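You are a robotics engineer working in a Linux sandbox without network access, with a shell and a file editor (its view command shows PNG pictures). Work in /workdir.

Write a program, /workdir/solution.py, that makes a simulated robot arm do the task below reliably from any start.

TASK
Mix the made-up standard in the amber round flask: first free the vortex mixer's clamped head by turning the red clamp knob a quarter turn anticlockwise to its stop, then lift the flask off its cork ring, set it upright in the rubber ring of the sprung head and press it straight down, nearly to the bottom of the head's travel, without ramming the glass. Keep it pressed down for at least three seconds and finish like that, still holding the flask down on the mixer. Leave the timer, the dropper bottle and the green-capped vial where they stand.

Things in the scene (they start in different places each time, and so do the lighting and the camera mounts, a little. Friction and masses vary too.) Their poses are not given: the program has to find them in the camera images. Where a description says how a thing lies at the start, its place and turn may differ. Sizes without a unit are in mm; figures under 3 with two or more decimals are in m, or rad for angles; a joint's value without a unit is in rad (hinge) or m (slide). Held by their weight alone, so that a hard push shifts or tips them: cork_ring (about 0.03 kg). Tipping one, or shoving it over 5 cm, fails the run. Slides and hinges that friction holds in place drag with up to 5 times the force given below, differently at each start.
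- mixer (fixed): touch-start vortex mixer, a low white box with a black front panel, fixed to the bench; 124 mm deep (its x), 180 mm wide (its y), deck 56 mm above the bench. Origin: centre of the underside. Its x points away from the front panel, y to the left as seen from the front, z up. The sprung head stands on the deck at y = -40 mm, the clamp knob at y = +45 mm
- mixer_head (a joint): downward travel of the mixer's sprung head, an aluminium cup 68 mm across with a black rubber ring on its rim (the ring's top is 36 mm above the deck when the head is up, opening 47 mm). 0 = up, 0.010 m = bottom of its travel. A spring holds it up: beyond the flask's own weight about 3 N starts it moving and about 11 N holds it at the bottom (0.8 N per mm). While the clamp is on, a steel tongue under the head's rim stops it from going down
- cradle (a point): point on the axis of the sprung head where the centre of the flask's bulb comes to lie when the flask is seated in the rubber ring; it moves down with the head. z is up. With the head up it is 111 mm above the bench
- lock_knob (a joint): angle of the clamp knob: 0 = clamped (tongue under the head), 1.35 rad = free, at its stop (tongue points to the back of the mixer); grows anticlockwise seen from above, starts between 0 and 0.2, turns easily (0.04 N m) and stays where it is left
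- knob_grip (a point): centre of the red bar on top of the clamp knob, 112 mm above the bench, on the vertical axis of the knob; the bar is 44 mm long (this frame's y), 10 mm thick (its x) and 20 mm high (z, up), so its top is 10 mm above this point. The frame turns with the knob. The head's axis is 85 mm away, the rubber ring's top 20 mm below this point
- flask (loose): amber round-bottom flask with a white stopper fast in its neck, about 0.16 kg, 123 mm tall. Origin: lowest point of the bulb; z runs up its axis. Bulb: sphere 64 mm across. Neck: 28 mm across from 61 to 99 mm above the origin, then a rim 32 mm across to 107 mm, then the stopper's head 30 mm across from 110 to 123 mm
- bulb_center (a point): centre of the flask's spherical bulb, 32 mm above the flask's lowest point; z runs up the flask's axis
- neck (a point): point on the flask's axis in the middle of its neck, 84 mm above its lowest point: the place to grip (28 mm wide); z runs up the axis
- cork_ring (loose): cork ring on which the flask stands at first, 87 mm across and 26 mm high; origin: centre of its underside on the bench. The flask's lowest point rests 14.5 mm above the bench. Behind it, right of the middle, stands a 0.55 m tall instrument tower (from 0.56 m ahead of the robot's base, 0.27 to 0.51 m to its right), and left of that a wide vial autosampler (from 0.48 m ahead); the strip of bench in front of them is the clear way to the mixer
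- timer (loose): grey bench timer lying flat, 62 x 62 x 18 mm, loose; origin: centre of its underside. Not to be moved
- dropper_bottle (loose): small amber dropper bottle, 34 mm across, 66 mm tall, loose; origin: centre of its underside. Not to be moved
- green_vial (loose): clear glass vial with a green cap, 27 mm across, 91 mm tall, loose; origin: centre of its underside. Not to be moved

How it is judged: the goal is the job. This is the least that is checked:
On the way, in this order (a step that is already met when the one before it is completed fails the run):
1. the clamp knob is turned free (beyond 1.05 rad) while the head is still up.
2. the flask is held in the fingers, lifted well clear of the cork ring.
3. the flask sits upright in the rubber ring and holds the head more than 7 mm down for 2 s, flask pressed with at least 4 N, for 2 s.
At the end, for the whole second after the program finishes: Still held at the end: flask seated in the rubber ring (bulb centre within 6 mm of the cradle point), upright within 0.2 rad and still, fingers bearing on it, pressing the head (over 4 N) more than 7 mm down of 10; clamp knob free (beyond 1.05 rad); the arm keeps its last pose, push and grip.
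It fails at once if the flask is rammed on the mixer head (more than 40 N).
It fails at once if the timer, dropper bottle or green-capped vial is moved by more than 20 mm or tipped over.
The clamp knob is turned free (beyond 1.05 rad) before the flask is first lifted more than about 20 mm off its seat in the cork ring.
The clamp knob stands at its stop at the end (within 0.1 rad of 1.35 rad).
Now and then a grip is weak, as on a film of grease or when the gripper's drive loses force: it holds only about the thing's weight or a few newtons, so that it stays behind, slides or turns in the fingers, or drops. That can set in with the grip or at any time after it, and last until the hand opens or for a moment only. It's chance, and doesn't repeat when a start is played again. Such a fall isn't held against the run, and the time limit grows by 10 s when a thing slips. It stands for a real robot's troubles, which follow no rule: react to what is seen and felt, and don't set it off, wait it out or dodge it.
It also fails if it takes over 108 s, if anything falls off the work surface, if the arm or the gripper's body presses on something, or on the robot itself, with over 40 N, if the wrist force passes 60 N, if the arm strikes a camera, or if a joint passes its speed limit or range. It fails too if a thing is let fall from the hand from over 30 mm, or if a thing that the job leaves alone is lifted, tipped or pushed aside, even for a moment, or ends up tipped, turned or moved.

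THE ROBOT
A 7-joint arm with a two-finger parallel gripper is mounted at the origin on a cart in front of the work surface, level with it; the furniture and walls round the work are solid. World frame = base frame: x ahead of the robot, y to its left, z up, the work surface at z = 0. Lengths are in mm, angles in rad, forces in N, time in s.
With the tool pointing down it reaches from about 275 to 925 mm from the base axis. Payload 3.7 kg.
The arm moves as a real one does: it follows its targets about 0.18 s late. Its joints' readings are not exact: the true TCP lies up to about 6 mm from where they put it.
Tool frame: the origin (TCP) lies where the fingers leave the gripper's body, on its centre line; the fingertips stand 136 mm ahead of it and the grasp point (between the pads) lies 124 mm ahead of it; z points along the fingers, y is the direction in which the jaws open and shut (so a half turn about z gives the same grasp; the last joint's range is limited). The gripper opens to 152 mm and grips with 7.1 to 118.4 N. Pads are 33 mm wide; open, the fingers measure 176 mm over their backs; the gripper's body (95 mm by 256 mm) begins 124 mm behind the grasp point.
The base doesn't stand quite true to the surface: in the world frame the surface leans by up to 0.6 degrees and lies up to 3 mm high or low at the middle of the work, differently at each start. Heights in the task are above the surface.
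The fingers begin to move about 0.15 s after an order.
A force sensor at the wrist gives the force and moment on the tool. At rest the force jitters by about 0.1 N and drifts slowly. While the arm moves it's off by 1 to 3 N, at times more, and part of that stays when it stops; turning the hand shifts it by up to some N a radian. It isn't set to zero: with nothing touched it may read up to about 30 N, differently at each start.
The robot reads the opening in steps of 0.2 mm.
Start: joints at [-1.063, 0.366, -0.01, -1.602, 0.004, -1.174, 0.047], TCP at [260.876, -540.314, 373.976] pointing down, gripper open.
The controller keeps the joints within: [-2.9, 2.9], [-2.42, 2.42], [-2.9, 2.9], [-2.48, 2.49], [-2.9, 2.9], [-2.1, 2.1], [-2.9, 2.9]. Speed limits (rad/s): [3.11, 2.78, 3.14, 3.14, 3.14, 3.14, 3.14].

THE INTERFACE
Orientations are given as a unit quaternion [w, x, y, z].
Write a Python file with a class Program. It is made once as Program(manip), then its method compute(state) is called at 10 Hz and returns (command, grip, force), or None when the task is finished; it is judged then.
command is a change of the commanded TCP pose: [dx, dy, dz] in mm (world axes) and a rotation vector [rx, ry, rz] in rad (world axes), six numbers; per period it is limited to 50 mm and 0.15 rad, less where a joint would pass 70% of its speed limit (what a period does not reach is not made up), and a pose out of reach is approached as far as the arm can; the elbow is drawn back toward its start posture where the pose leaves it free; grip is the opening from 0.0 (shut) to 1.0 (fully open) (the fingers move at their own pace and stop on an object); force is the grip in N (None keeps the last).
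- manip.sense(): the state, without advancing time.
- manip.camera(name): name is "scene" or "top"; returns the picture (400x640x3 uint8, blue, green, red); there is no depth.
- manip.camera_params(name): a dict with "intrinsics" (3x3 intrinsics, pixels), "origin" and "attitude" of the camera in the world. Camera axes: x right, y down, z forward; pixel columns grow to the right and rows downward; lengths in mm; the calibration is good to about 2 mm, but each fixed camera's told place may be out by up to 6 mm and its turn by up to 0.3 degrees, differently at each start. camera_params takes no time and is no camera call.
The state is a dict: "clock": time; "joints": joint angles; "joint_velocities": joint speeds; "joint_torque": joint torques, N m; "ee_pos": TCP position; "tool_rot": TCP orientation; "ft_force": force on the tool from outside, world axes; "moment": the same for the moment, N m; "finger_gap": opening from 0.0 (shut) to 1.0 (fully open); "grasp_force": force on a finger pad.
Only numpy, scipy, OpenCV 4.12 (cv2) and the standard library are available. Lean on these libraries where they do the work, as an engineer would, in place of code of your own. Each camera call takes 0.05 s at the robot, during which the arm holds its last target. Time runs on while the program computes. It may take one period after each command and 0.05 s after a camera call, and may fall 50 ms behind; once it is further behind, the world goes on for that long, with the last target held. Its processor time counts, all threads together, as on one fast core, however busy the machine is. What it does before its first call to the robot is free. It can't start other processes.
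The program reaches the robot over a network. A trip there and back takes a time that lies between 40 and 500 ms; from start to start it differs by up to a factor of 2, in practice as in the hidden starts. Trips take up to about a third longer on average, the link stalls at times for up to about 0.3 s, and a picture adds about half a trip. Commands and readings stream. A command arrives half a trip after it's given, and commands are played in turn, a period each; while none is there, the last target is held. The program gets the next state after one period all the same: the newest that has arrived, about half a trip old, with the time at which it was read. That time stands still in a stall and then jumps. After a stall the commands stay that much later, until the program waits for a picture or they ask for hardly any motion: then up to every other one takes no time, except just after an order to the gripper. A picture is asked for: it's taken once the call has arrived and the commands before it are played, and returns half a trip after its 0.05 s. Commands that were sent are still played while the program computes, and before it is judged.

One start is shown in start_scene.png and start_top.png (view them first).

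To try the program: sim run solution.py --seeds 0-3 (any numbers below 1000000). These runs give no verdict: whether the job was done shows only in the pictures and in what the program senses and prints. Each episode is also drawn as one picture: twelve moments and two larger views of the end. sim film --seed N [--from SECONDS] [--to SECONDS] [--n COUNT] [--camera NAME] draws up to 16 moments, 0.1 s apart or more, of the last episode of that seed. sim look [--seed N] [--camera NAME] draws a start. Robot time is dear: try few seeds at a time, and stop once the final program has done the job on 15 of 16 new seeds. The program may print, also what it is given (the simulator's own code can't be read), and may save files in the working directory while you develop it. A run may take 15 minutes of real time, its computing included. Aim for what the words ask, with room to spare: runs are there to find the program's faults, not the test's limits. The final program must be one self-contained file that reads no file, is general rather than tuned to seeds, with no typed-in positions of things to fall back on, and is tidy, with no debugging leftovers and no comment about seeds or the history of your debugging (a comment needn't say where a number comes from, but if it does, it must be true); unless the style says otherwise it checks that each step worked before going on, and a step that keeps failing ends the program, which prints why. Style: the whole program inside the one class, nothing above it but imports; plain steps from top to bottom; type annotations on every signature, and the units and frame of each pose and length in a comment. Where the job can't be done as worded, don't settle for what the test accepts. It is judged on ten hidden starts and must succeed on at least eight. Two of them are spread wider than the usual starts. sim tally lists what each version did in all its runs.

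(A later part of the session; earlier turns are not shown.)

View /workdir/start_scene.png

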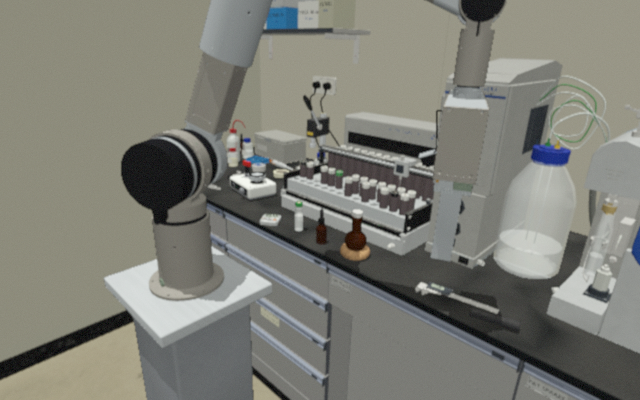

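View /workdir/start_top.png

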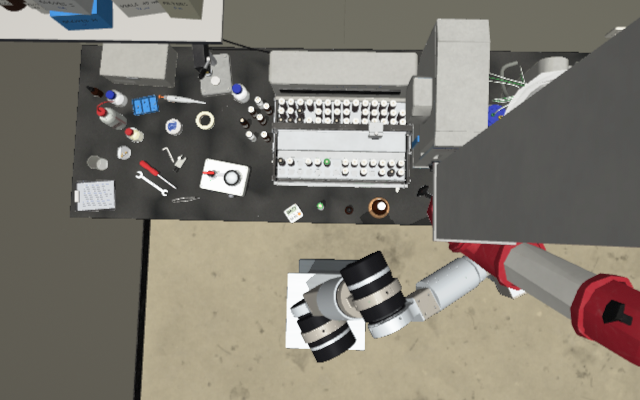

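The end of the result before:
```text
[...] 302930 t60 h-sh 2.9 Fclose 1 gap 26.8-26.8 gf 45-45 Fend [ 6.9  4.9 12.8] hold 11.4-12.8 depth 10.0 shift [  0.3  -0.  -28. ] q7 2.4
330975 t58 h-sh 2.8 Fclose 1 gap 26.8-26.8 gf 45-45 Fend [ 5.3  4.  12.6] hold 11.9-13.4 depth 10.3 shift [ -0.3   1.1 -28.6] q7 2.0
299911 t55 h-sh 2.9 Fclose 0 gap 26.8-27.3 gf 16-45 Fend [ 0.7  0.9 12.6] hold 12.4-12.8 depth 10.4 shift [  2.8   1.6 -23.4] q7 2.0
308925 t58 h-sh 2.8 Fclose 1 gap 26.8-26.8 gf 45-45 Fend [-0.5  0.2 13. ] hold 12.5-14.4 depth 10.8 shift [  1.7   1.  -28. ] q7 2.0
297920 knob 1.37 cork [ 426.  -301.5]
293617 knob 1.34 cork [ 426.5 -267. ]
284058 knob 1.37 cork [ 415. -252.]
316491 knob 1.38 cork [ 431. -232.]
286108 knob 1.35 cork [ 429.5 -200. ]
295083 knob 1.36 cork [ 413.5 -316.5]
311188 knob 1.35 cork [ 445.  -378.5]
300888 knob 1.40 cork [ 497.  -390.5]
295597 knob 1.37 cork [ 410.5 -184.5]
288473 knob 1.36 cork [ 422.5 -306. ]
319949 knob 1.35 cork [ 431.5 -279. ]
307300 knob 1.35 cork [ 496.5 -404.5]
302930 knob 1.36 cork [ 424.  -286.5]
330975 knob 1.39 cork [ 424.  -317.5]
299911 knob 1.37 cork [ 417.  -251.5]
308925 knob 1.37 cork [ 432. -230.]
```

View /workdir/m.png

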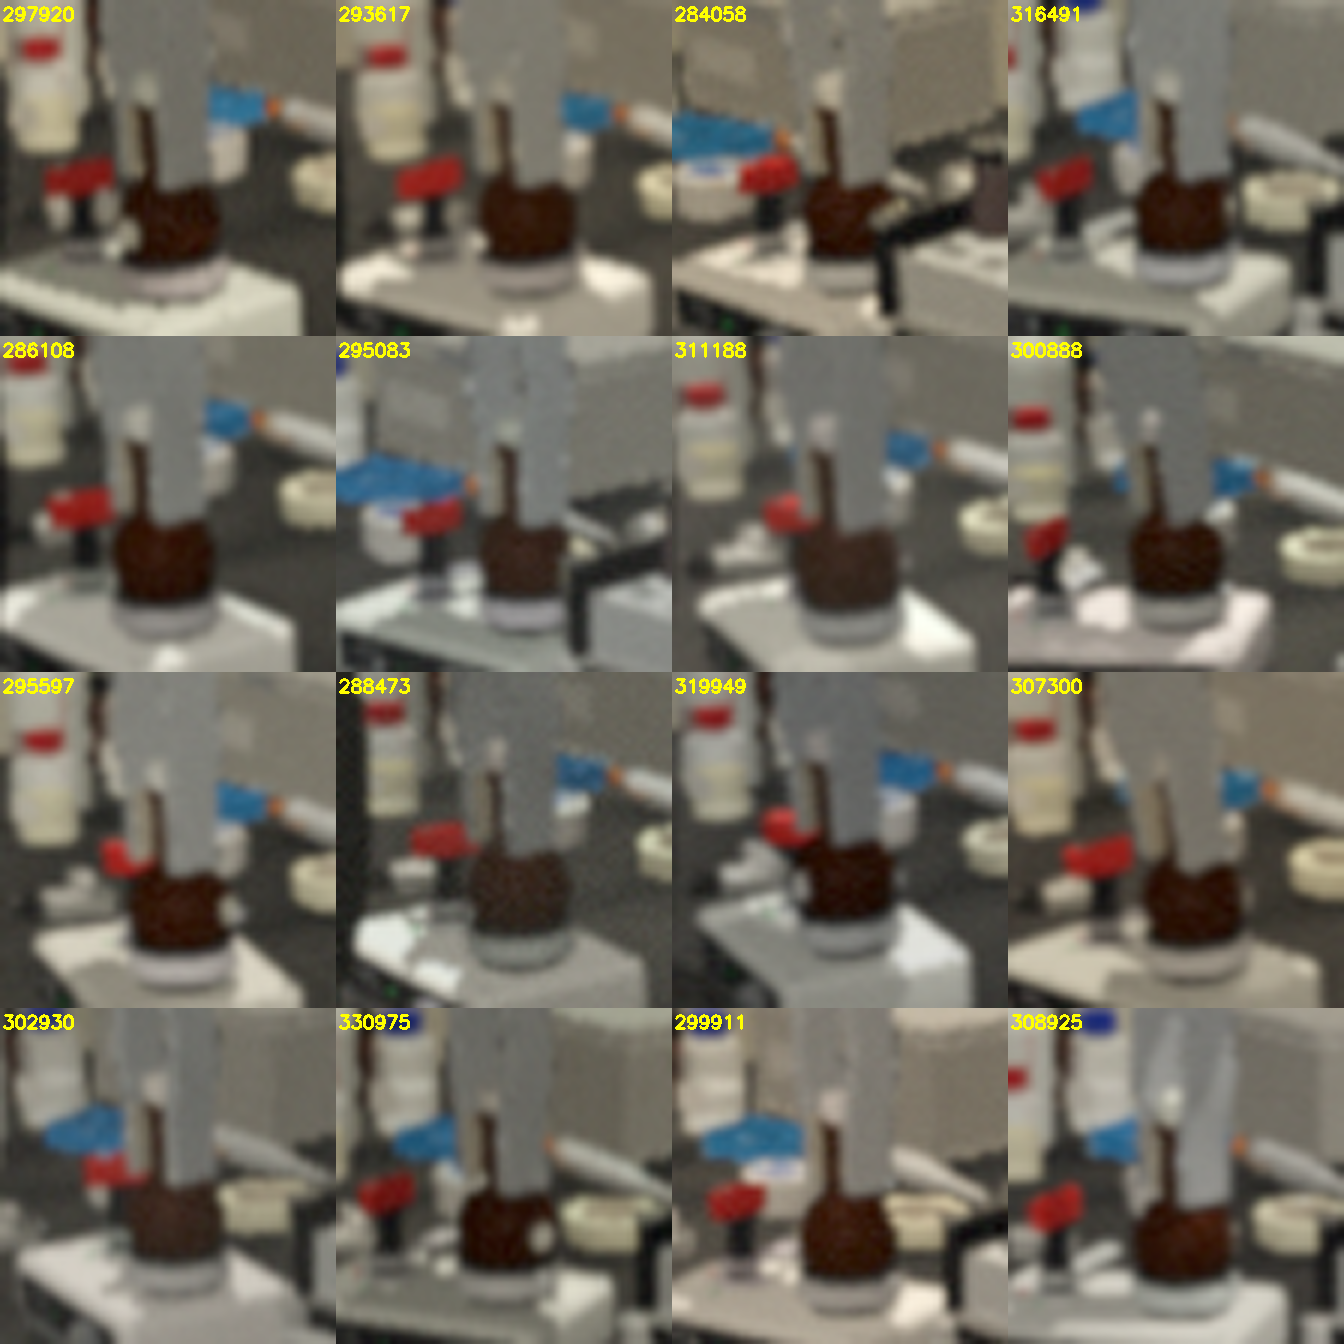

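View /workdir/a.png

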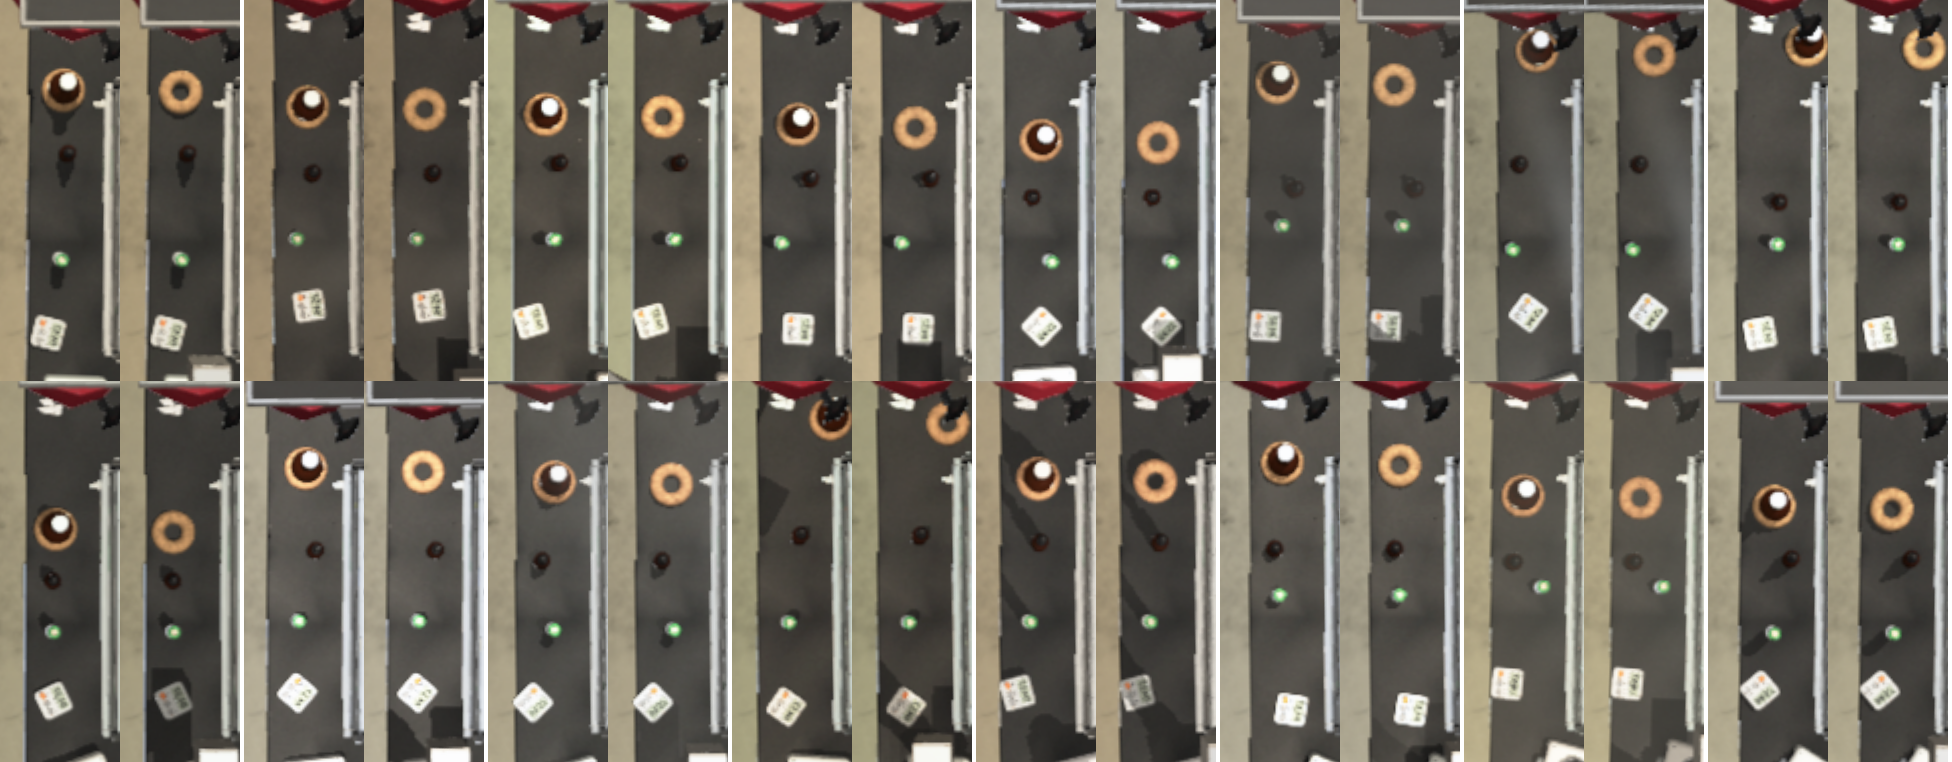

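```bash
cd /workdir && md5sum solution.py && sim run solution.py --seeds 2016 2>&1 | tail -20; sim tally | tail -40
```

```bash
cd /workdir && cat solution.py
```

```text
9d12d1ac165e2b3a5678c9890c7e90bf  solution.py
seed 2016: ran (63.4 s)
  peaks (forces smoothed over 0.04 s; joint_speed as a share of its limit): {'wrist_N': 18.0, 'joint_speed': 0.39}
  printed:
    Done: the flask is held down on the mixer.
seed 2016 drawn, picture: /workdir/pics/film_82_2016.png
1 run
versions 1-4: 12 runs
version 5, e2.py: 1 runs, on seeds 0; peak wrist force 17 N, highest fall 0 mm, largest shift of a thing to be left alone 0 mm
version 6, dev.py: 6 runs, on seeds 2-7; peak wrist force 44 N, highest fall 0 mm, largest shift of a thing to be left alone 0 mm
version 7, dev.py: 4 runs, on seeds 44-47; peak wrist force 30 N, highest fall 0 mm, largest shift of a thing to be left alone 0 mm
version 8, dev.py: 8 runs, on seeds 20,39,41,44,46,49,54,57; peak wrist force 27 N, highest fall 0 mm, largest shift of a thing to be left alone 0 mm
version 9, dev.py: 8 runs, on seeds 46,100-106; peak wrist force 24 N, highest fall 0 mm, largest shift of a thing to be left alone 0 mm
version 10, dev.py: 8 runs, on seeds 103-104,107-112; peak wrist force 22 N, highest fall 0 mm, largest shift of a thing to be left alone 0 mm
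version 11, dev.py: 8 runs, on seeds 103,107,113-118; peak wrist force 21 N, highest fall 0 mm, largest shift of a thing to be left alone 0 mm
version 12, fault.py: 6 runs, on seeds 103,113-115,117-118; peak wrist force 21 N, highest fall 4 mm, largest shift of a thing to be left alone 0 mm
version 13, fault.py: 2 runs, on seeds 113-114; peak wrist force 63 N, highest fall 0 mm, largest shift of a thing to be left alone 0 mm
version 14, fault.py: 2 runs, on seeds 113-114; peak wrist force 21 N, highest fall 0 mm, largest shift of a thing to be left alone 0 mm
version 15, dev.py: 16 runs, on seeds 2000-2015; peak wrist force 27 N, highest fall 0 mm, largest shift of a thing to be left alone 0 mm
version 16, solution.py as it stands: 1 runs, on seeds 2016; peak wrist force 18 N, highest fall 0 mm, largest shift of a thing to be left alone 0 mm
```

```text
from collections.abc import Generator
from typing import Any

import cv2
import numpy as np
from scipy.spatial.transform import Rotation


class Program:
    """Frees the vortex mixer's clamp, then presses the flask down on its head and holds it there.

    Lengths are in mm, angles in rad, forces in N, times in s. Points and directions are in the world
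    frame and yaws are about its z axis. A "seen" point is where the top camera puts it. The arm is steered
    by its "tip", the point midway between the fingertips, as the joints report it. The two disagree by
    several mm, so the knob is felt out first and the difference is applied to what is seen.

    Each step is a generator that yields one command per period and raises StepFailed if it did not work.
    """

    Steps = Generator[np.ndarray, None, Any]

    UP = np.array([0.0, 0.0, 1.0])  # world frame; in the tool frame, along the fingers
    ATTEMPTS = 4

    # Gripper
    FINGER_LENGTH = 136.0  # mm, TCP to tip along the tool's z
    FULL_OPENING = 152.0  # mm
    CLEAR_OPENING = 70.0  # mm, passes round the bar or the neck
    LIGHT_GRIP, KNOB_GRIP, FLASK_GRIP = 7.1, 14.0, 45.0  # N

    # Way between the cork ring and the mixer
    TRAVEL_HEIGHT = 235.0  # mm, world z of the tip
    LANE_X = 410.0  # mm, world x, well in front of the autosampler and the tower
    WRIST_LIMIT_X = 445.0  # mm, world x up to which the wrist, with its side housing, clears the tower
    WRIST_HEIGHT = 411.0  # mm, tip to wrist along the tool's z

    # Mixer
    BAR_TOP, RING_TOP, CRADLE = 122.0, 92.0, 111.0  # mm above the bench
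    BAR_THICKNESS, BAR_LENGTH = 10.0, 44.0  # mm
    BAR_GRIP_DEPTH = 13.0  # mm, tip below the bar's top
    KNOB_TO_HEAD = 85.0  # mm, along the mixer's y
    KNOB_STOP = 1.35  # rad, from the clamped position
    PRESS_START = 4.6  # N at the wrist at which the head starts to move: flask's weight plus preload
    SPRING_RATE = 0.8  # N/mm
    PRESS_FORCE = 11.6  # N at the wrist, about 9 mm of the head's 10
    HOLD_TIME = 3.6  # s

    # Flask
    CORK_TOP, CORK_SEAT = 24.0, 46.5  # mm above the bench: cork's upper face, centre of the bulb on it
    GRIP_ABOVE_BULB, STOPPER_ABOVE_BULB = 30.0, 85.0  # mm from the bulb's centre along the flask's axis
    NECK_GAP = 27.5  # mm; a firm grip reads less than this on the neck and more on the flask's wider top

    class StepFailed(Exception):
        """A step did not do its job; the message says why."""

    class GripWeak(StepFailed):
        """The grip lost its force, but the flask has not slid and now stands on a ring."""

    def __init__(self, manip: Any) -> None:
        self.manip = manip
        self.state = manip.sense()
        self.tip = self.measured_tip()  # commanded tip, mm, world
        self.rot = self.measured_rot()  # commanded tool orientation, world
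        self.opening = self.FULL_OPENING  # commanded gap, mm
        self.grip_force = self.LIGHT_GRIP  # N
        self.offset = np.zeros(3)  # felt minus seen position of the knob, mm, world
        self.grip_gap = 0.0  # gap when the flask was gripped, mm
        self.axis = self.UP  # of the flask between the fingers, unit vector, world
        self.lean = 0.0  # of the hand toward the robot with the flask upright, rad about world y
        self.pictures: dict[str, np.ndarray] = {}  # the latest from each camera
        self.script = self.run()

    def compute(self, state: dict) -> tuple[np.ndarray, float, float] | None:
        self.state = state
        try:
            return next(self.script), self.opening / self.FULL_OPENING, self.grip_force
        except StopIteration:
            print("Done: the flask is held down on the mixer.")
        except self.StepFailed as reason:
            print(f"Gave up: {reason}.")
        return None

    # The job

    def run(self) -> Steps:
        self.look()
        head = self.find_head()  # seen centre of the rubber ring's top, mm, world
        knob, yaw, angle = self.find_knob(head)

        for attempt in range(1, self.ATTEMPTS + 1):
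            try:
                yield from self.turn_knob(knob, yaw, angle)
            except self.StepFailed as reason:
                print(f"The knob was not turned: {reason}.")
            # With the hand at one end of the bench, the top camera has a clear view of the other.
            yield from self.withdraw()
            cork = self.find_cork()  # seen centre of the bulb when it rests on the cork ring, mm, world
            yield from self.travel(cork + self.offset)
            self.look()
            angle = self.find_knob(head)[2]
            if angle > self.KNOB_STOP - 0.06:
                break
            self.check(attempt < self.ATTEMPTS, "the knob does not reach its stop")
            print(f"Trying the knob again: it stands at {angle:.2f} rad.")

        yield from self.reach_flask(cork, self.UP)
        for attempt in range(1, self.ATTEMPTS + 1):
            try:
                yield from self.grip_flask()
                yield from self.lift_flask()
                yield from self.carry_flask(head)
                yield from self.press_flask()
                return
            except self.StepFailed as reason:
                self.check(attempt < self.ATTEMPTS, f"could not press the flask on the mixer: {reason}")
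                print(f"Taking the flask again: {reason}.")
                if isinstance(reason, self.GripWeak):
                    yield from self.open_to(44.0)
                    yield from self.move(self.tip + 8 * self.axis)
                else:
                    yield from self.withdraw()
                    bulb = yield from self.locate_flask(cork, head)
                    yield from self.reach_flask(bulb, self.find_axis(bulb))

    def turn_knob(self, knob: np.ndarray, yaw: float, angle: float) -> Steps:
        """Feels out the bar and turns it to its stop.

        knob: seen centre of the bar's top (mm, world); yaw: of the mixer; angle: of the knob on the mixer (rad).
        """
        # Of the two grips across the bar, take the one that leaves the last joint the most room for the turn.
        start = yaw + angle + np.pi / 2
        start -= np.pi * np.round((start + np.pi / 4 - np.arctan2(knob[1], knob[0])) / np.pi)
        across, along = self.pointing_down(start), self.pointing_down(start + np.pi / 2)

        centre = yield from self.feel_bar_top(knob + self.offset, across)  # mm, world
        centre -= self.BAR_GRIP_DEPTH * self.UP
        centre = yield from self.feel_bar_middle(centre, across, self.BAR_THICKNESS)
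        centre = yield from self.feel_bar_middle(centre, along, self.BAR_LENGTH)
        self.offset = centre + self.BAR_GRIP_DEPTH * self.UP - knob

        yield from self.open_to(self.CLEAR_OPENING)
        yield from self.move(centre, across)
        yield from self.settle()
        yield from self.close(self.KNOB_GRIP)
        self.check(abs(self.gap() - self.BAR_THICKNESS) < 4, "the bar is not flat between the pads")
        # The light grip gives way for the last 0.05 rad, which leaves the knob against its stop.
        yield from self.move(centre, self.pointing_down(start - angle + self.KNOB_STOP + 0.05), turn_rate=0.9)
        yield from self.settle()

    def feel_bar_top(self, guess: np.ndarray, across: Rotation) -> Steps:
        """Taps the bar with the fingertips at or beside guess and returns the point touched (mm, world)."""
        self.opening = 6.0
        yield from self.travel(guess)
        for aside in (0.0, 20.0, -20.0):  # mm across the bar
            above = guess + across.apply([0, aside, 0]) + 20 * self.UP
            yield from self.move(above, across)
            yield from self.settle()
            touched = yield from self.touch(-self.UP, depth=36.0, lead=3.0)
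            if touched is not None:
                yield from self.back_off(touched, self.UP)
                return touched
            yield from self.move(above)
        raise self.StepFailed("the fingers did not find the knob")

    def feel_bar_middle(self, centre: np.ndarray, rot: Rotation, width: float) -> Steps:
        """Pinches the bar where it is width mm wide; returns centre (mm, world) corrected along the jaws."""
        yield from self.open_to(width + 50)
        yield from self.move(centre, rot)
        yield from self.settle()
        zero = self.force()
        yield from self.close(self.LIGHT_GRIP)
        # Off centre, one finger stops on the bar first and is pushed toward the side the bar is on.
        jaw = rot.apply([0, 1, 0])
        push, spare = (self.force() - zero) @ jaw, self.gap() - width
        self.check(spare > -3 and (spare < 3 or abs(push) > 2), "the fingers did not close on the bar")
        return centre + jaw * ((self.measured_tip() - centre) @ jaw + np.sign(push) * max(spare, 0) / 2)

    def locate_flask(self, cork: np.ndarray, head: np.ndarray) -> Steps:
        """Looks for the flask on both rings, the nearer first; returns its seen bulb centre (mm, world).

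        cork and head: where the rings were seen before, mm, world.
        """
        at_mixer = np.linalg.norm(head - self.tip) < np.linalg.norm(cork - self.tip)
        for on_mixer in (at_mixer, not at_mixer):
            yield from self.travel(cork if on_mixer else head)
            self.look()
            bulb = np.r_[head[:2], self.CRADLE] if on_mixer else self.find_cork()
            if self.sees_bulb(bulb):
                return bulb
        raise self.StepFailed("the flask has fallen and stands on neither ring")

    def reach_flask(self, bulb: np.ndarray, axis: np.ndarray) -> Steps:
        """Lowers the open fingers round the neck. bulb: its seen centre (mm, world); axis: the flask's (world)."""
        self.axis = axis
        # The tower stands on the robot's right: close to it, the hand leans back to keep the wrist clear.
        self.lean = max(bulb[0] + self.offset[0] - self.WRIST_LIMIT_X, 0) / self.WRIST_HEIGHT if bulb[1] < 0 else 0.0
        rot, tip_from_bulb = self.holding_pose()
        # The bench is not quite level, so only part of the height error felt at the knob is expected here.
        neck = bulb + self.offset * [1, 1, 0.5] + tip_from_bulb + 13 * axis  # tip, mm, world
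        yield from self.travel(neck)
        yield from self.move(self.tip, rot, turn_rate=0.4)
        yield from self.move(neck + 70 * axis)
        yield from self.move(neck, speed=150)

    def grip_flask(self) -> Steps:
        """Grips the neck just above the bulb, where the flask's wider top lies above the pads."""
        # A slow, light squeeze stands the flask straight between the pads.
        yield from self.settle()
        self.grip_force = self.LIGHT_GRIP
        for opening in np.arange(self.opening, 32, -5.0):
            self.opening = opening
            yield from self.wait(1)
        yield from self.close(self.KNOB_GRIP)
        self.check(24 < self.gap() < 34, "the fingers did not close on the flask")

        # Slide down with the jaws loose until the fingertips meet the bulb's shoulder.
        self.opening = 34.0
        yield from self.wait(6)
        shoulder = yield from self.touch(-self.axis, depth=55.0, lead=2.5)
        self.check(shoulder is not None, "the fingers did not find the bulb")
        # The joints stick on a short reversal, so come well away and then down again to just off the shoulder.
        yield from self.back_off(shoulder, self.axis)
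        self.opening = 40.0
        yield from self.move(shoulder + 2.5 * self.axis)
        yield from self.settle()

        for _ in range(self.ATTEMPTS):
            yield from self.close(self.FLASK_GRIP)
            self.grip_gap = self.gap()
            self.check(24 < self.grip_gap < 34, "the fingers did not close on the neck")
            if self.grip_is_sound():
                return
            print("Closing again: the grip is weak.")
            yield from self.open_to(44.0)
        raise self.StepFailed("the grip stays weak")

    def lift_flask(self) -> Steps:
        """Lifts the flask a little and sets it back if it does not come along properly."""
        yield from self.move(self.tip + 18 * self.UP)
        yield from self.wait(5)
        if not self.grip_is_sound():
            failure = self.grip_failure()
            yield from self.settle()
            yield from self.touch(-self.UP, depth=19.0, lead=2.5)
            raise failure

    def carry_flask(self, head: np.ndarray) -> Steps:
        """Brings the flask upright to just above the rubber ring. head: its seen top centre (mm, world)."""
        self.axis = self.UP
        upright, tip_from_bulb = self.holding_pose()
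        seat = np.r_[head[:2], self.CRADLE] + self.offset + tip_from_bulb  # tip with the flask seated, mm, world
        if np.linalg.norm((seat - self.tip)[:2]) > 60:
            yield from self.move(np.r_[self.tip[:2], self.TRAVEL_HEIGHT], upright, turn_rate=0.4)
            yield from self.travel(seat)
        # A flask that has slid, or is held by its top, hangs lower, so the careful descent begins higher up.
        clearance = 18 if self.gap() < self.NECK_GAP else 60  # mm
        yield from self.move(seat + clearance * self.UP, upright, turn_rate=0.4)
        yield from self.settle()

    def press_flask(self) -> Steps:
        """Lowers the flask into the ring, following its sideways push, and holds the head down."""
        zero = self.force()
        start_height = self.tip[2]  # mm, world z of the tip when the head began to move
        seat, held_since = None, 0.0  # tip (mm, world) and time at which the hold began
        deadline = np.inf
        floor = self.RING_TOP + self.offset[2] + 20  # mm, world z that the tip cannot reach on a seated flask
        while self.state["clock"] < deadline and self.tip[2] > floor:
            self.check(self.gap() > 20, "the flask fell out of the fingers")
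            force, tip = self.force() - zero, self.measured_tip()
            load, sideways = force[2], np.linalg.norm(force[:2])
            if load < self.PRESS_START + 1:
                start_height = tip[2]
            elif self.grip_is_sound():
                deadline = min(deadline, self.state["clock"] + 18)
            else:
                break

            if seat is not None and (load < self.PRESS_FORCE - 0.5 or np.linalg.norm((tip - seat)[:2]) > 2.5):
                seat = None
            # A bulb that rests on one side of the ring is pushed sideways by over half its load.
            if seat is None and load > self.PRESS_FORCE and sideways < 0.45 * load and start_height - tip[2] > 5:
                seat, held_since = tip, self.state["clock"]
            if seat is not None and self.state["clock"] - held_since > self.HOLD_TIME and load < 20:
                return

            shift, lag = np.zeros(3), tip - self.tip  # mm, world
            if seat is None and load > 1.5:
                # Give way to the ring's push; once that is gone, drop what the arm has not followed.
                shift[:2] = 0.05 * np.clip(force[:2], -6, 6) if sideways > 1.5 else 0.03 * lag[:2]
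< truncated lines 290-299 >
...lure = self.StepFailed("the head would not stay down") if self.grip_is_sound() else self.grip_failure()
        pressed = np.clip((load - self.PRESS_START) / self.SPRING_RATE, 0, 10)  # mm
        yield from self.move(self.measured_tip() + 1.4 * pressed * self.UP, speed=20)
        yield from self.wait(5)
        raise failure

    def withdraw(self) -> Steps:
        """Opens the fingers and takes the hand up, its long side along the bench."""
        yield from self.open_to(self.CLEAR_OPENING)
        yield from self.move(self.tip - self.rot.apply(75 * self.UP))
        yield from self.move(np.r_[self.tip[:2], self.TRAVEL_HEIGHT])
        yield from self.move(self.tip, self.pointing_down(0.0))

    def check(self, worked: bool, reason: str) -> None:
        if not worked:
            raise self.StepFailed(reason)

    # Readings

    def measured_rot(self) -> Rotation:
        """Tool orientation, world."""
        return Rotation.from_quat(self.state["tool_rot"], scalar_first=True)

    def measured_tip(self) -> np.ndarray:
        """Tip position, mm, world."""
        return self.state["ee_pos"] + self.measured_rot().apply(self.FINGER_LENGTH * self.UP)

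    def force(self) -> np.ndarray:
        """Wrist force, N, world; it has an unknown bias, so only differences count."""
        return np.array(self.state["ft_force"])

    def gap(self) -> float:
        """Distance between the pads, mm."""
        return self.state["finger_gap"] * self.FULL_OPENING

    def grip_is_sound(self) -> bool:
        """False once the grip has lost force or the flask's wider top has slid between the pads."""
        return self.state["grasp_force"] > self.FLASK_GRIP / 2 and abs(self.gap() - self.grip_gap) < 0.6

    def grip_failure(self) -> StepFailed:
        """What went wrong with an unsound grip. Pads that only relax open by less than 0.85 mm."""
        if self.state["grasp_force"] <= self.FLASK_GRIP / 2 and abs(self.gap() - self.grip_gap) < 0.85:
            return self.GripWeak("the grip lost its force")
        return self.StepFailed("the flask slid in the fingers")

    # Motion

    def pointing_down(self, yaw: float) -> Rotation:
        """Tool orientation (world) with the fingers down and the tool's x at yaw rad."""
        return Rotation.from_euler("xz", [np.pi, yaw])

    def holding_pose(self) -> tuple[Rotation, np.ndarray]:
        """Tool orientation (world) and tip relative to the bulb's centre (mm, world) when holding the flask."""
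        tilt = Rotation.align_vectors(self.axis, self.UP)[0]
        rot = tilt * Rotation.from_euler("y", -self.lean) * self.pointing_down(0.0)
        # A leaning hand reaches past the axis to keep the neck in the middle of the pads, 22 mm behind the tip.
        return rot, tilt.apply([22 * np.sin(self.lean), 0, self.GRIP_ABOVE_BULB])

    def step(self, tip: np.ndarray, rot: Rotation) -> Steps:
        """Commands the tip (mm, world) and the orientation (world) for one period."""
        shift = tip - self.tip - self.FINGER_LENGTH * (rot.apply(self.UP) - self.rot.apply(self.UP))
        turn = (rot * self.rot.inv()).as_rotvec()
        self.tip, self.rot = tip, rot
        yield np.r_[shift, turn]

    def wait(self, periods: int) -> Steps:
        for _ in range(periods):
            yield np.zeros(6)

    def ease(self, distance: float, speed: float, turn_time: float = 0.0) -> np.ndarray:
        """Smooth progress from 0 to 1, one value a period, over distance mm at up to speed mm/s."""
        duration = max(1.5 * distance / speed, np.sqrt(distance / 150), 1.5 * turn_time, 0.1)
        share = np.linspace(0, 1, int(np.ceil(10 * duration)) + 1)[1:]
        return share**2 * (3 - 2 * share)

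    def move(self, tip: np.ndarray, rot: Rotation | None = None, speed: float = 400.0,
             turn_rate: float = 1.4) -> Steps:
        """Straight move to tip (mm, world) and rot (world) at up to speed mm/s and turn_rate rad/s."""
        tip0, rot0 = self.tip, self.rot
        turn = np.zeros(3) if rot is None else (rot * rot0.inv()).as_rotvec()
        for share in self.ease(np.linalg.norm(tip - tip0), speed, np.linalg.norm(turn) / turn_rate):
            yield from self.step(tip0 + share * (tip - tip0), Rotation.from_rotvec(share * turn) * rot0)

    def travel(self, goal: np.ndarray) -> Steps:
        """Moves at travel height to above goal (mm, world); a long way curves along the clear strip."""
        start, end = self.tip, np.r_[goal[:2], self.TRAVEL_HEIGHT]
        if abs(end[1] - start[1]) < 200:
            yield from self.move(end)
            return
        controls = np.array([start, [self.LANE_X, *start[1:]], [self.LANE_X, *end[1:]], end])  # cubic Bezier
        controls[1:3, 1] += np.array([0.25, -0.25]) * (end[1] - start[1])
        for u in self.ease(np.linalg.norm(end - start), 400.0):
            weights = np.array([(1 - u)**3, 3 * u * (1 - u)**2, 3 * u**2 * (1 - u), u**3])
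            yield from self.step(weights @ controls, self.rot)

    def settle(self) -> Steps:
        """Waits until fresh readings show the hand at rest at its target, for 2.5 s at most."""
        last_time, last_tip, calm = self.state["clock"], self.measured_tip(), 0
        for _ in range(25):
            yield from self.wait(1)
            if self.state["clock"] > last_time:
                tip = self.measured_tip()
                speed = np.linalg.norm(tip - last_tip) / (self.state["clock"] - last_time)  # mm/s
                twist = (self.measured_rot() * self.rot.inv()).magnitude()  # rad
                calm = calm + 1 if speed < 4 and twist < 0.02 and np.linalg.norm(tip - self.tip) < 4 else 0
                last_time, last_tip = self.state["clock"], tip
            if calm >= 2:
                return

    def touch(self, ahead: np.ndarray, depth: float, lead: float) -> Steps:
        """Creeps up to depth mm along ahead (unit vector, world); returns the tip (mm, world) at contact, or None.

        The target stays within about lead mm of the reported tip, which bounds the force whatever the delay.
        """
        zero, start = self.force(), self.tip
        for _ in range(200):
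            behind = (self.tip - self.measured_tip()) @ ahead
            if (zero - self.force()) @ ahead > 3:
                return self.tip - behind * ahead
            if (self.measured_tip() - start) @ ahead > depth:
                break
            yield from self.step(self.tip + np.clip(1.3 * lead - behind, 0, lead / 5) * ahead, self.rot)
        return None

    def back_off(self, contact: np.ndarray, back: np.ndarray) -> Steps:
        """Draws the tip away from contact (mm, world) along back (unit vector, world) until it is free."""
        for distance in np.linspace(10, 18, 20):  # mm
            yield from self.step(contact + distance * back, self.rot)
            if (self.measured_tip() - contact) @ back > 2:
                return
        raise self.StepFailed("the fingers are stuck")

    def open_to(self, opening: float) -> Steps:
        """Sets the gap to opening mm and waits until it is nearly there."""
        self.opening = opening
        for _ in range(25):
            yield from self.wait(1)
            if abs(self.gap() - opening) < 8:
                return

    def close(self, force: float) -> Steps:
        """Closes with force N and waits until fresh readings show the fingers stopped, for 2 s at most."""
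        self.opening, self.grip_force = 0.0, force
        last_time, last_gap, first_gap, calm = self.state["clock"], self.gap(), self.gap(), 0
        for _ in range(20):
            yield from self.wait(1)
            if self.state["clock"] > last_time:
                calm = calm + 1 if self.gap() < first_gap - 2 and abs(self.gap() - last_gap) < 0.4 else 0
                last_time, last_gap = self.state["clock"], self.gap()
            if calm >= 2:
                return

    # Vision

    def look(self, name: str = "top") -> None:
        self.pictures[name] = self.manip.camera(name).astype(np.float32)

    def plan_view(self, centre: np.ndarray, half: float, pitch: float, name: str = "top") -> np.ndarray:
        """A camera's picture projected on the level plane through centre (mm, world), half mm to each side.

        Columns run along world x and rows along world y, pitch mm apart.
        """
        camera = self.manip.camera_params(name)
        to_camera = Rotation.from_quat(camera["attitude"], scalar_first=True).as_matrix().T
        plane = np.c_[[pitch, 0, 0], [0, pitch, 0], centre - [half, half, 0] - camera["origin"]]
        size = int(2 * half / pitch) + 1
        return cv2.warpPerspective(self.pictures[name], camera["intrinsics"] @ to_camera @ plane, (size, size),
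                                   flags=cv2.INTER_LINEAR | cv2.WARP_INVERSE_MAP, borderMode=cv2.BORDER_REPLICATE)

    def radii(self, half: float, pitch: float) -> np.ndarray:
        """Each pixel's distance (mm) from the middle of a plan view."""
        reach = int(half / pitch)
        return pitch * np.hypot(*np.mgrid[-reach:reach + 1, -reach:reach + 1])

    def match_ring(self, image: np.ndarray, centre: np.ndarray, pitch: float, inner: float, outer: float,
                   margin: float) -> tuple[np.ndarray, float]:
        """Finds a bright ring (radii and surrounding margin in mm) in a plan view about centre (mm, world).

        Returns the ring's centre (mm, world) and its correlation with the ideal ring.
        """
        radius = self.radii(outer + margin, pitch)
        ring = cv2.GaussianBlur(np.float32((radius >= inner) & (radius < outer)), (0, 0), 2 / pitch)
        contrast = cv2.matchTemplate(np.float32(image), ring, cv2.TM_CCOEFF)
        likeness = cv2.matchTemplate(np.float32(image), ring, cv2.TM_CCOEFF_NORMED)
        column, row = cv2.minMaxLoc(contrast * likeness**2)[3]
        shift = (np.array([column, row]) + (len(ring) - len(image)) / 2) * pitch
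        return centre + np.r_[shift, 0], likeness[row, column]

    def find_head(self) -> np.ndarray:
        """Seen centre of the black rubber ring's top, mm, world."""
        head = self.RING_TOP * self.UP
        for half, pitch, margin in ((950, 2.5, 9), (50, 0.5, 2)):
            darkness = -np.log(self.plan_view(head, half, pitch).mean(2) + 20)
            head, quality = self.match_ring(darkness, head, pitch, 26, 33, margin)
        self.check(quality > 0.5, "the mixer's head is not in sight")
        return head

    def find_knob(self, head: np.ndarray) -> tuple[np.ndarray, float, float]:
        """Seen centre of the red bar's top (mm, world), the mixer's yaw and the knob's angle on it (rad)."""
        half = 125
        blue, green, red = cv2.split(self.plan_view(np.r_[head[:2], self.BAR_TOP - 8], half, 1))
        redness = np.clip(red - np.maximum(green, blue) - 20, 0, None) * (red > 1.3 * green)
        redness *= np.abs(self.radii(half, 1) - self.KNOB_TO_HEAD) < 32
        self.check(np.count_nonzero(redness) > 150, "the red knob is not in sight")
        bar = cv2.moments(np.minimum(redness, 0.6 * redness.max()))
        to_knob = np.array([bar["m10"], bar["m01"]]) / bar["m00"] - half
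        to_knob *= self.KNOB_TO_HEAD / np.linalg.norm(to_knob)
        mixer_y = np.arctan2(to_knob[1], to_knob[0])
        bar_y = np.arctan2(2 * bar["mu11"], bar["mu20"] - bar["mu02"]) / 2
        angle = (bar_y - mixer_y + np.pi / 4) % np.pi - np.pi / 4
        return np.r_[head[:2] + to_knob, self.BAR_TOP], mixer_y - np.pi / 2, angle

    def corkness(self, view: np.ndarray) -> np.ndarray:
        """How much each pixel has the cork's tan colour; ratios of colours keep shadows out of it."""
        blue, green, red = cv2.split(view + 1)
        return np.clip(np.minimum(red - green, 1.5 * (green - blue)) / red - 0.1, 0, 0.1) * (green > 0.58 * red)

    def find_cork(self) -> np.ndarray:
        """Takes a picture and returns the seen centre of a bulb resting on the cork ring, mm, world."""
        self.look()
        cork = self.CORK_TOP * self.UP
        cork, quality = self.match_ring(self.corkness(self.plan_view(cork, 950, 2.5)), cork, 2.5, 33, 43.5, 6.5)
        if quality < 0.45:
            # Mostly hidden from above: the scene camera tells roughly where to look for the arc that shows.
            self.look("scene")
            cork = self.CORK_TOP / 2 * self.UP
            view = self.plan_view(cork, 950, 2.5, "scene")
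            cork = self.match_ring(self.corkness(view) * view[..., 2], cork, 2.5, 0, 48, 22)[0]
            cork[2] = self.CORK_TOP
        cork, quality = self.match_ring(self.corkness(self.plan_view(cork, 90, 0.5)), cork, 0.5, 33, 43.5, 6.5)
        self.check(quality > 0.12, "the cork ring is not in sight")
        return np.r_[cork[:2], self.CORK_SEAT]

    def sees_bulb(self, bulb: np.ndarray) -> bool:
        """Whether a dark bulb centred at bulb (mm, world) covers the light cork or aluminium cup below it."""
        red, radius = self.plan_view(bulb, 43, 1)[..., 2], self.radii(43, 1)
        inside, around = red[(radius > 18) & (radius < 22)], red[(radius > 36) & (radius < 43)]
        return bool(np.median(inside) < 0.62 * np.percentile(around, 80))

    def find_axis(self, bulb: np.ndarray) -> np.ndarray:
        """The flask's axis (unit vector, world), given its seen bulb centre (mm, world).

        Draws the dark glass and the white stopper for each tilt and keeps the drawing that fits best.
        """
        half, above = 90, bulb + self.STOPPER_ABOVE_BULB * self.UP
        white = np.percentile(self.pictures["top"].min(2), 99)
        lightness = np.clip(self.plan_view(above, half, 1).min(2) / white - 0.55, -0.15, 0.15)
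        ground = 1.0 if bulb[2] > self.RING_TOP else -1.0  # the mixer's white deck or the dark bench
        eye = self.manip.camera_params("top")["origin"]

        def pixel(axis: np.ndarray, along: float) -> list[int]:
            """Column and row at which the point along mm up the axis from the bulb's centre shows."""
            ray = bulb + along * axis - eye
            return np.rint((eye + ray * (above[2] - eye[2]) / ray[2] - above)[:2] + half).astype(int).tolist()

        def fit(axis: np.ndarray) -> float:
            drawing = np.full_like(lightness, ground)
            cv2.circle(drawing, pixel(axis, 0), 30, -1, cv2.FILLED)
            cv2.line(drawing, pixel(axis, 29), pixel(axis, 75), -1, 28)
            cv2.line(drawing, pixel(axis, 80), pixel(axis, 90), 1, 30)
            return float(np.vdot(drawing, lightness))

        leans = np.arange(-0.6, 0.61, 0.025)
        axis = max((np.array([x, y, np.sqrt(1 - x * x - y * y)]) for x in leans for y in leans
                    if np.hypot(x, y) < 0.6), key=fit)
        # A hidden stopper gives no tilt to go by; the flask is then taken to stand upright.
        column, row = pixel(axis, self.STOPPER_ABOVE_BULB)
        return axis if np.mean(lightness[row - 9:row + 10, column - 9:column + 10] > 0) > 0.9 else self.UP
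```

View /workdir/pics/film_82_2016.png

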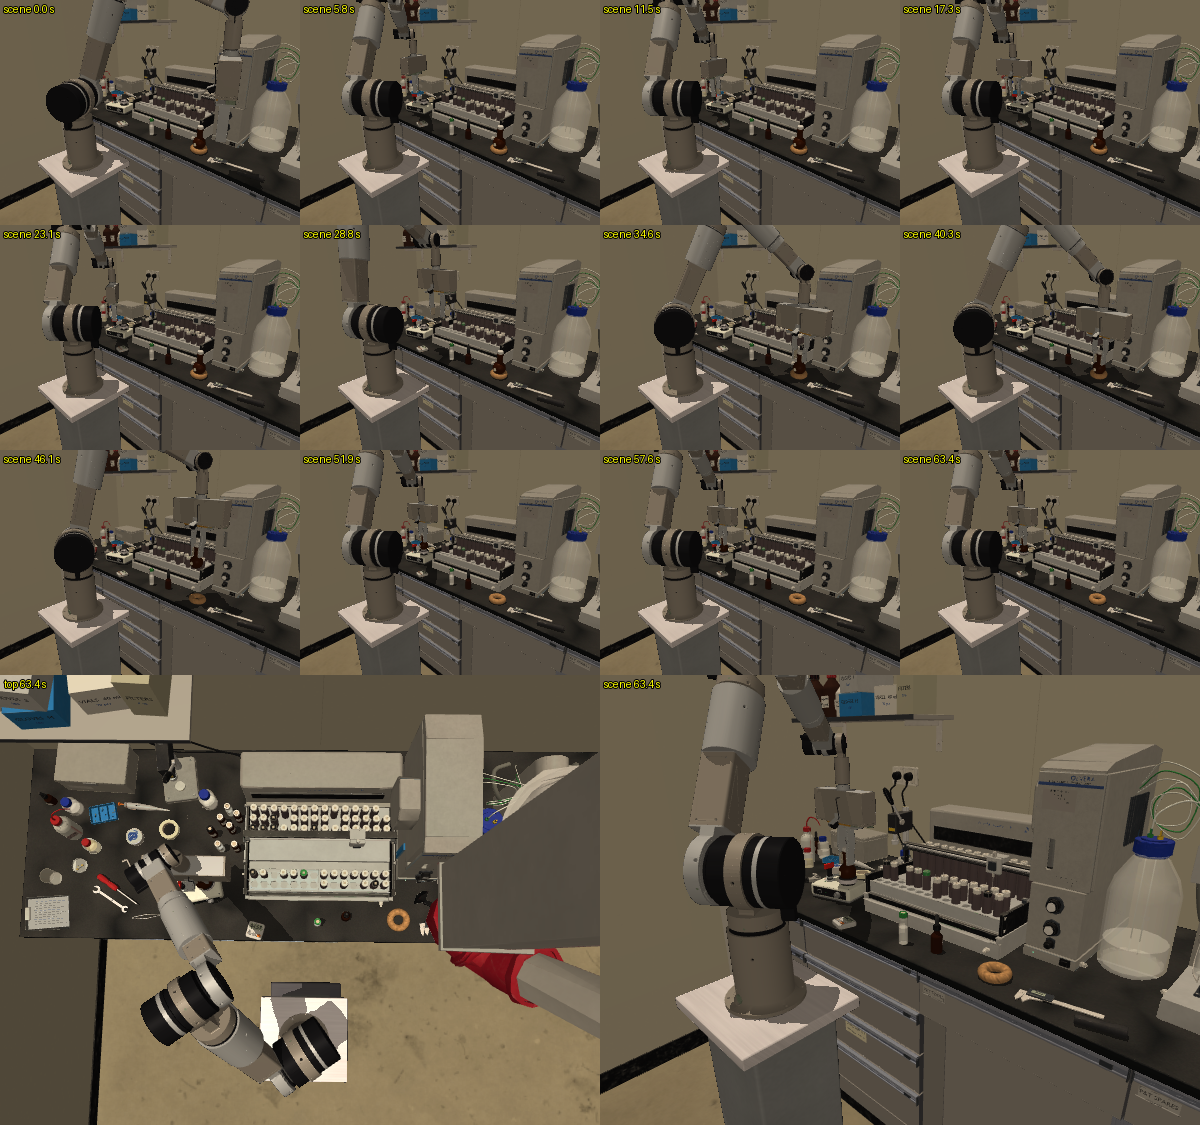

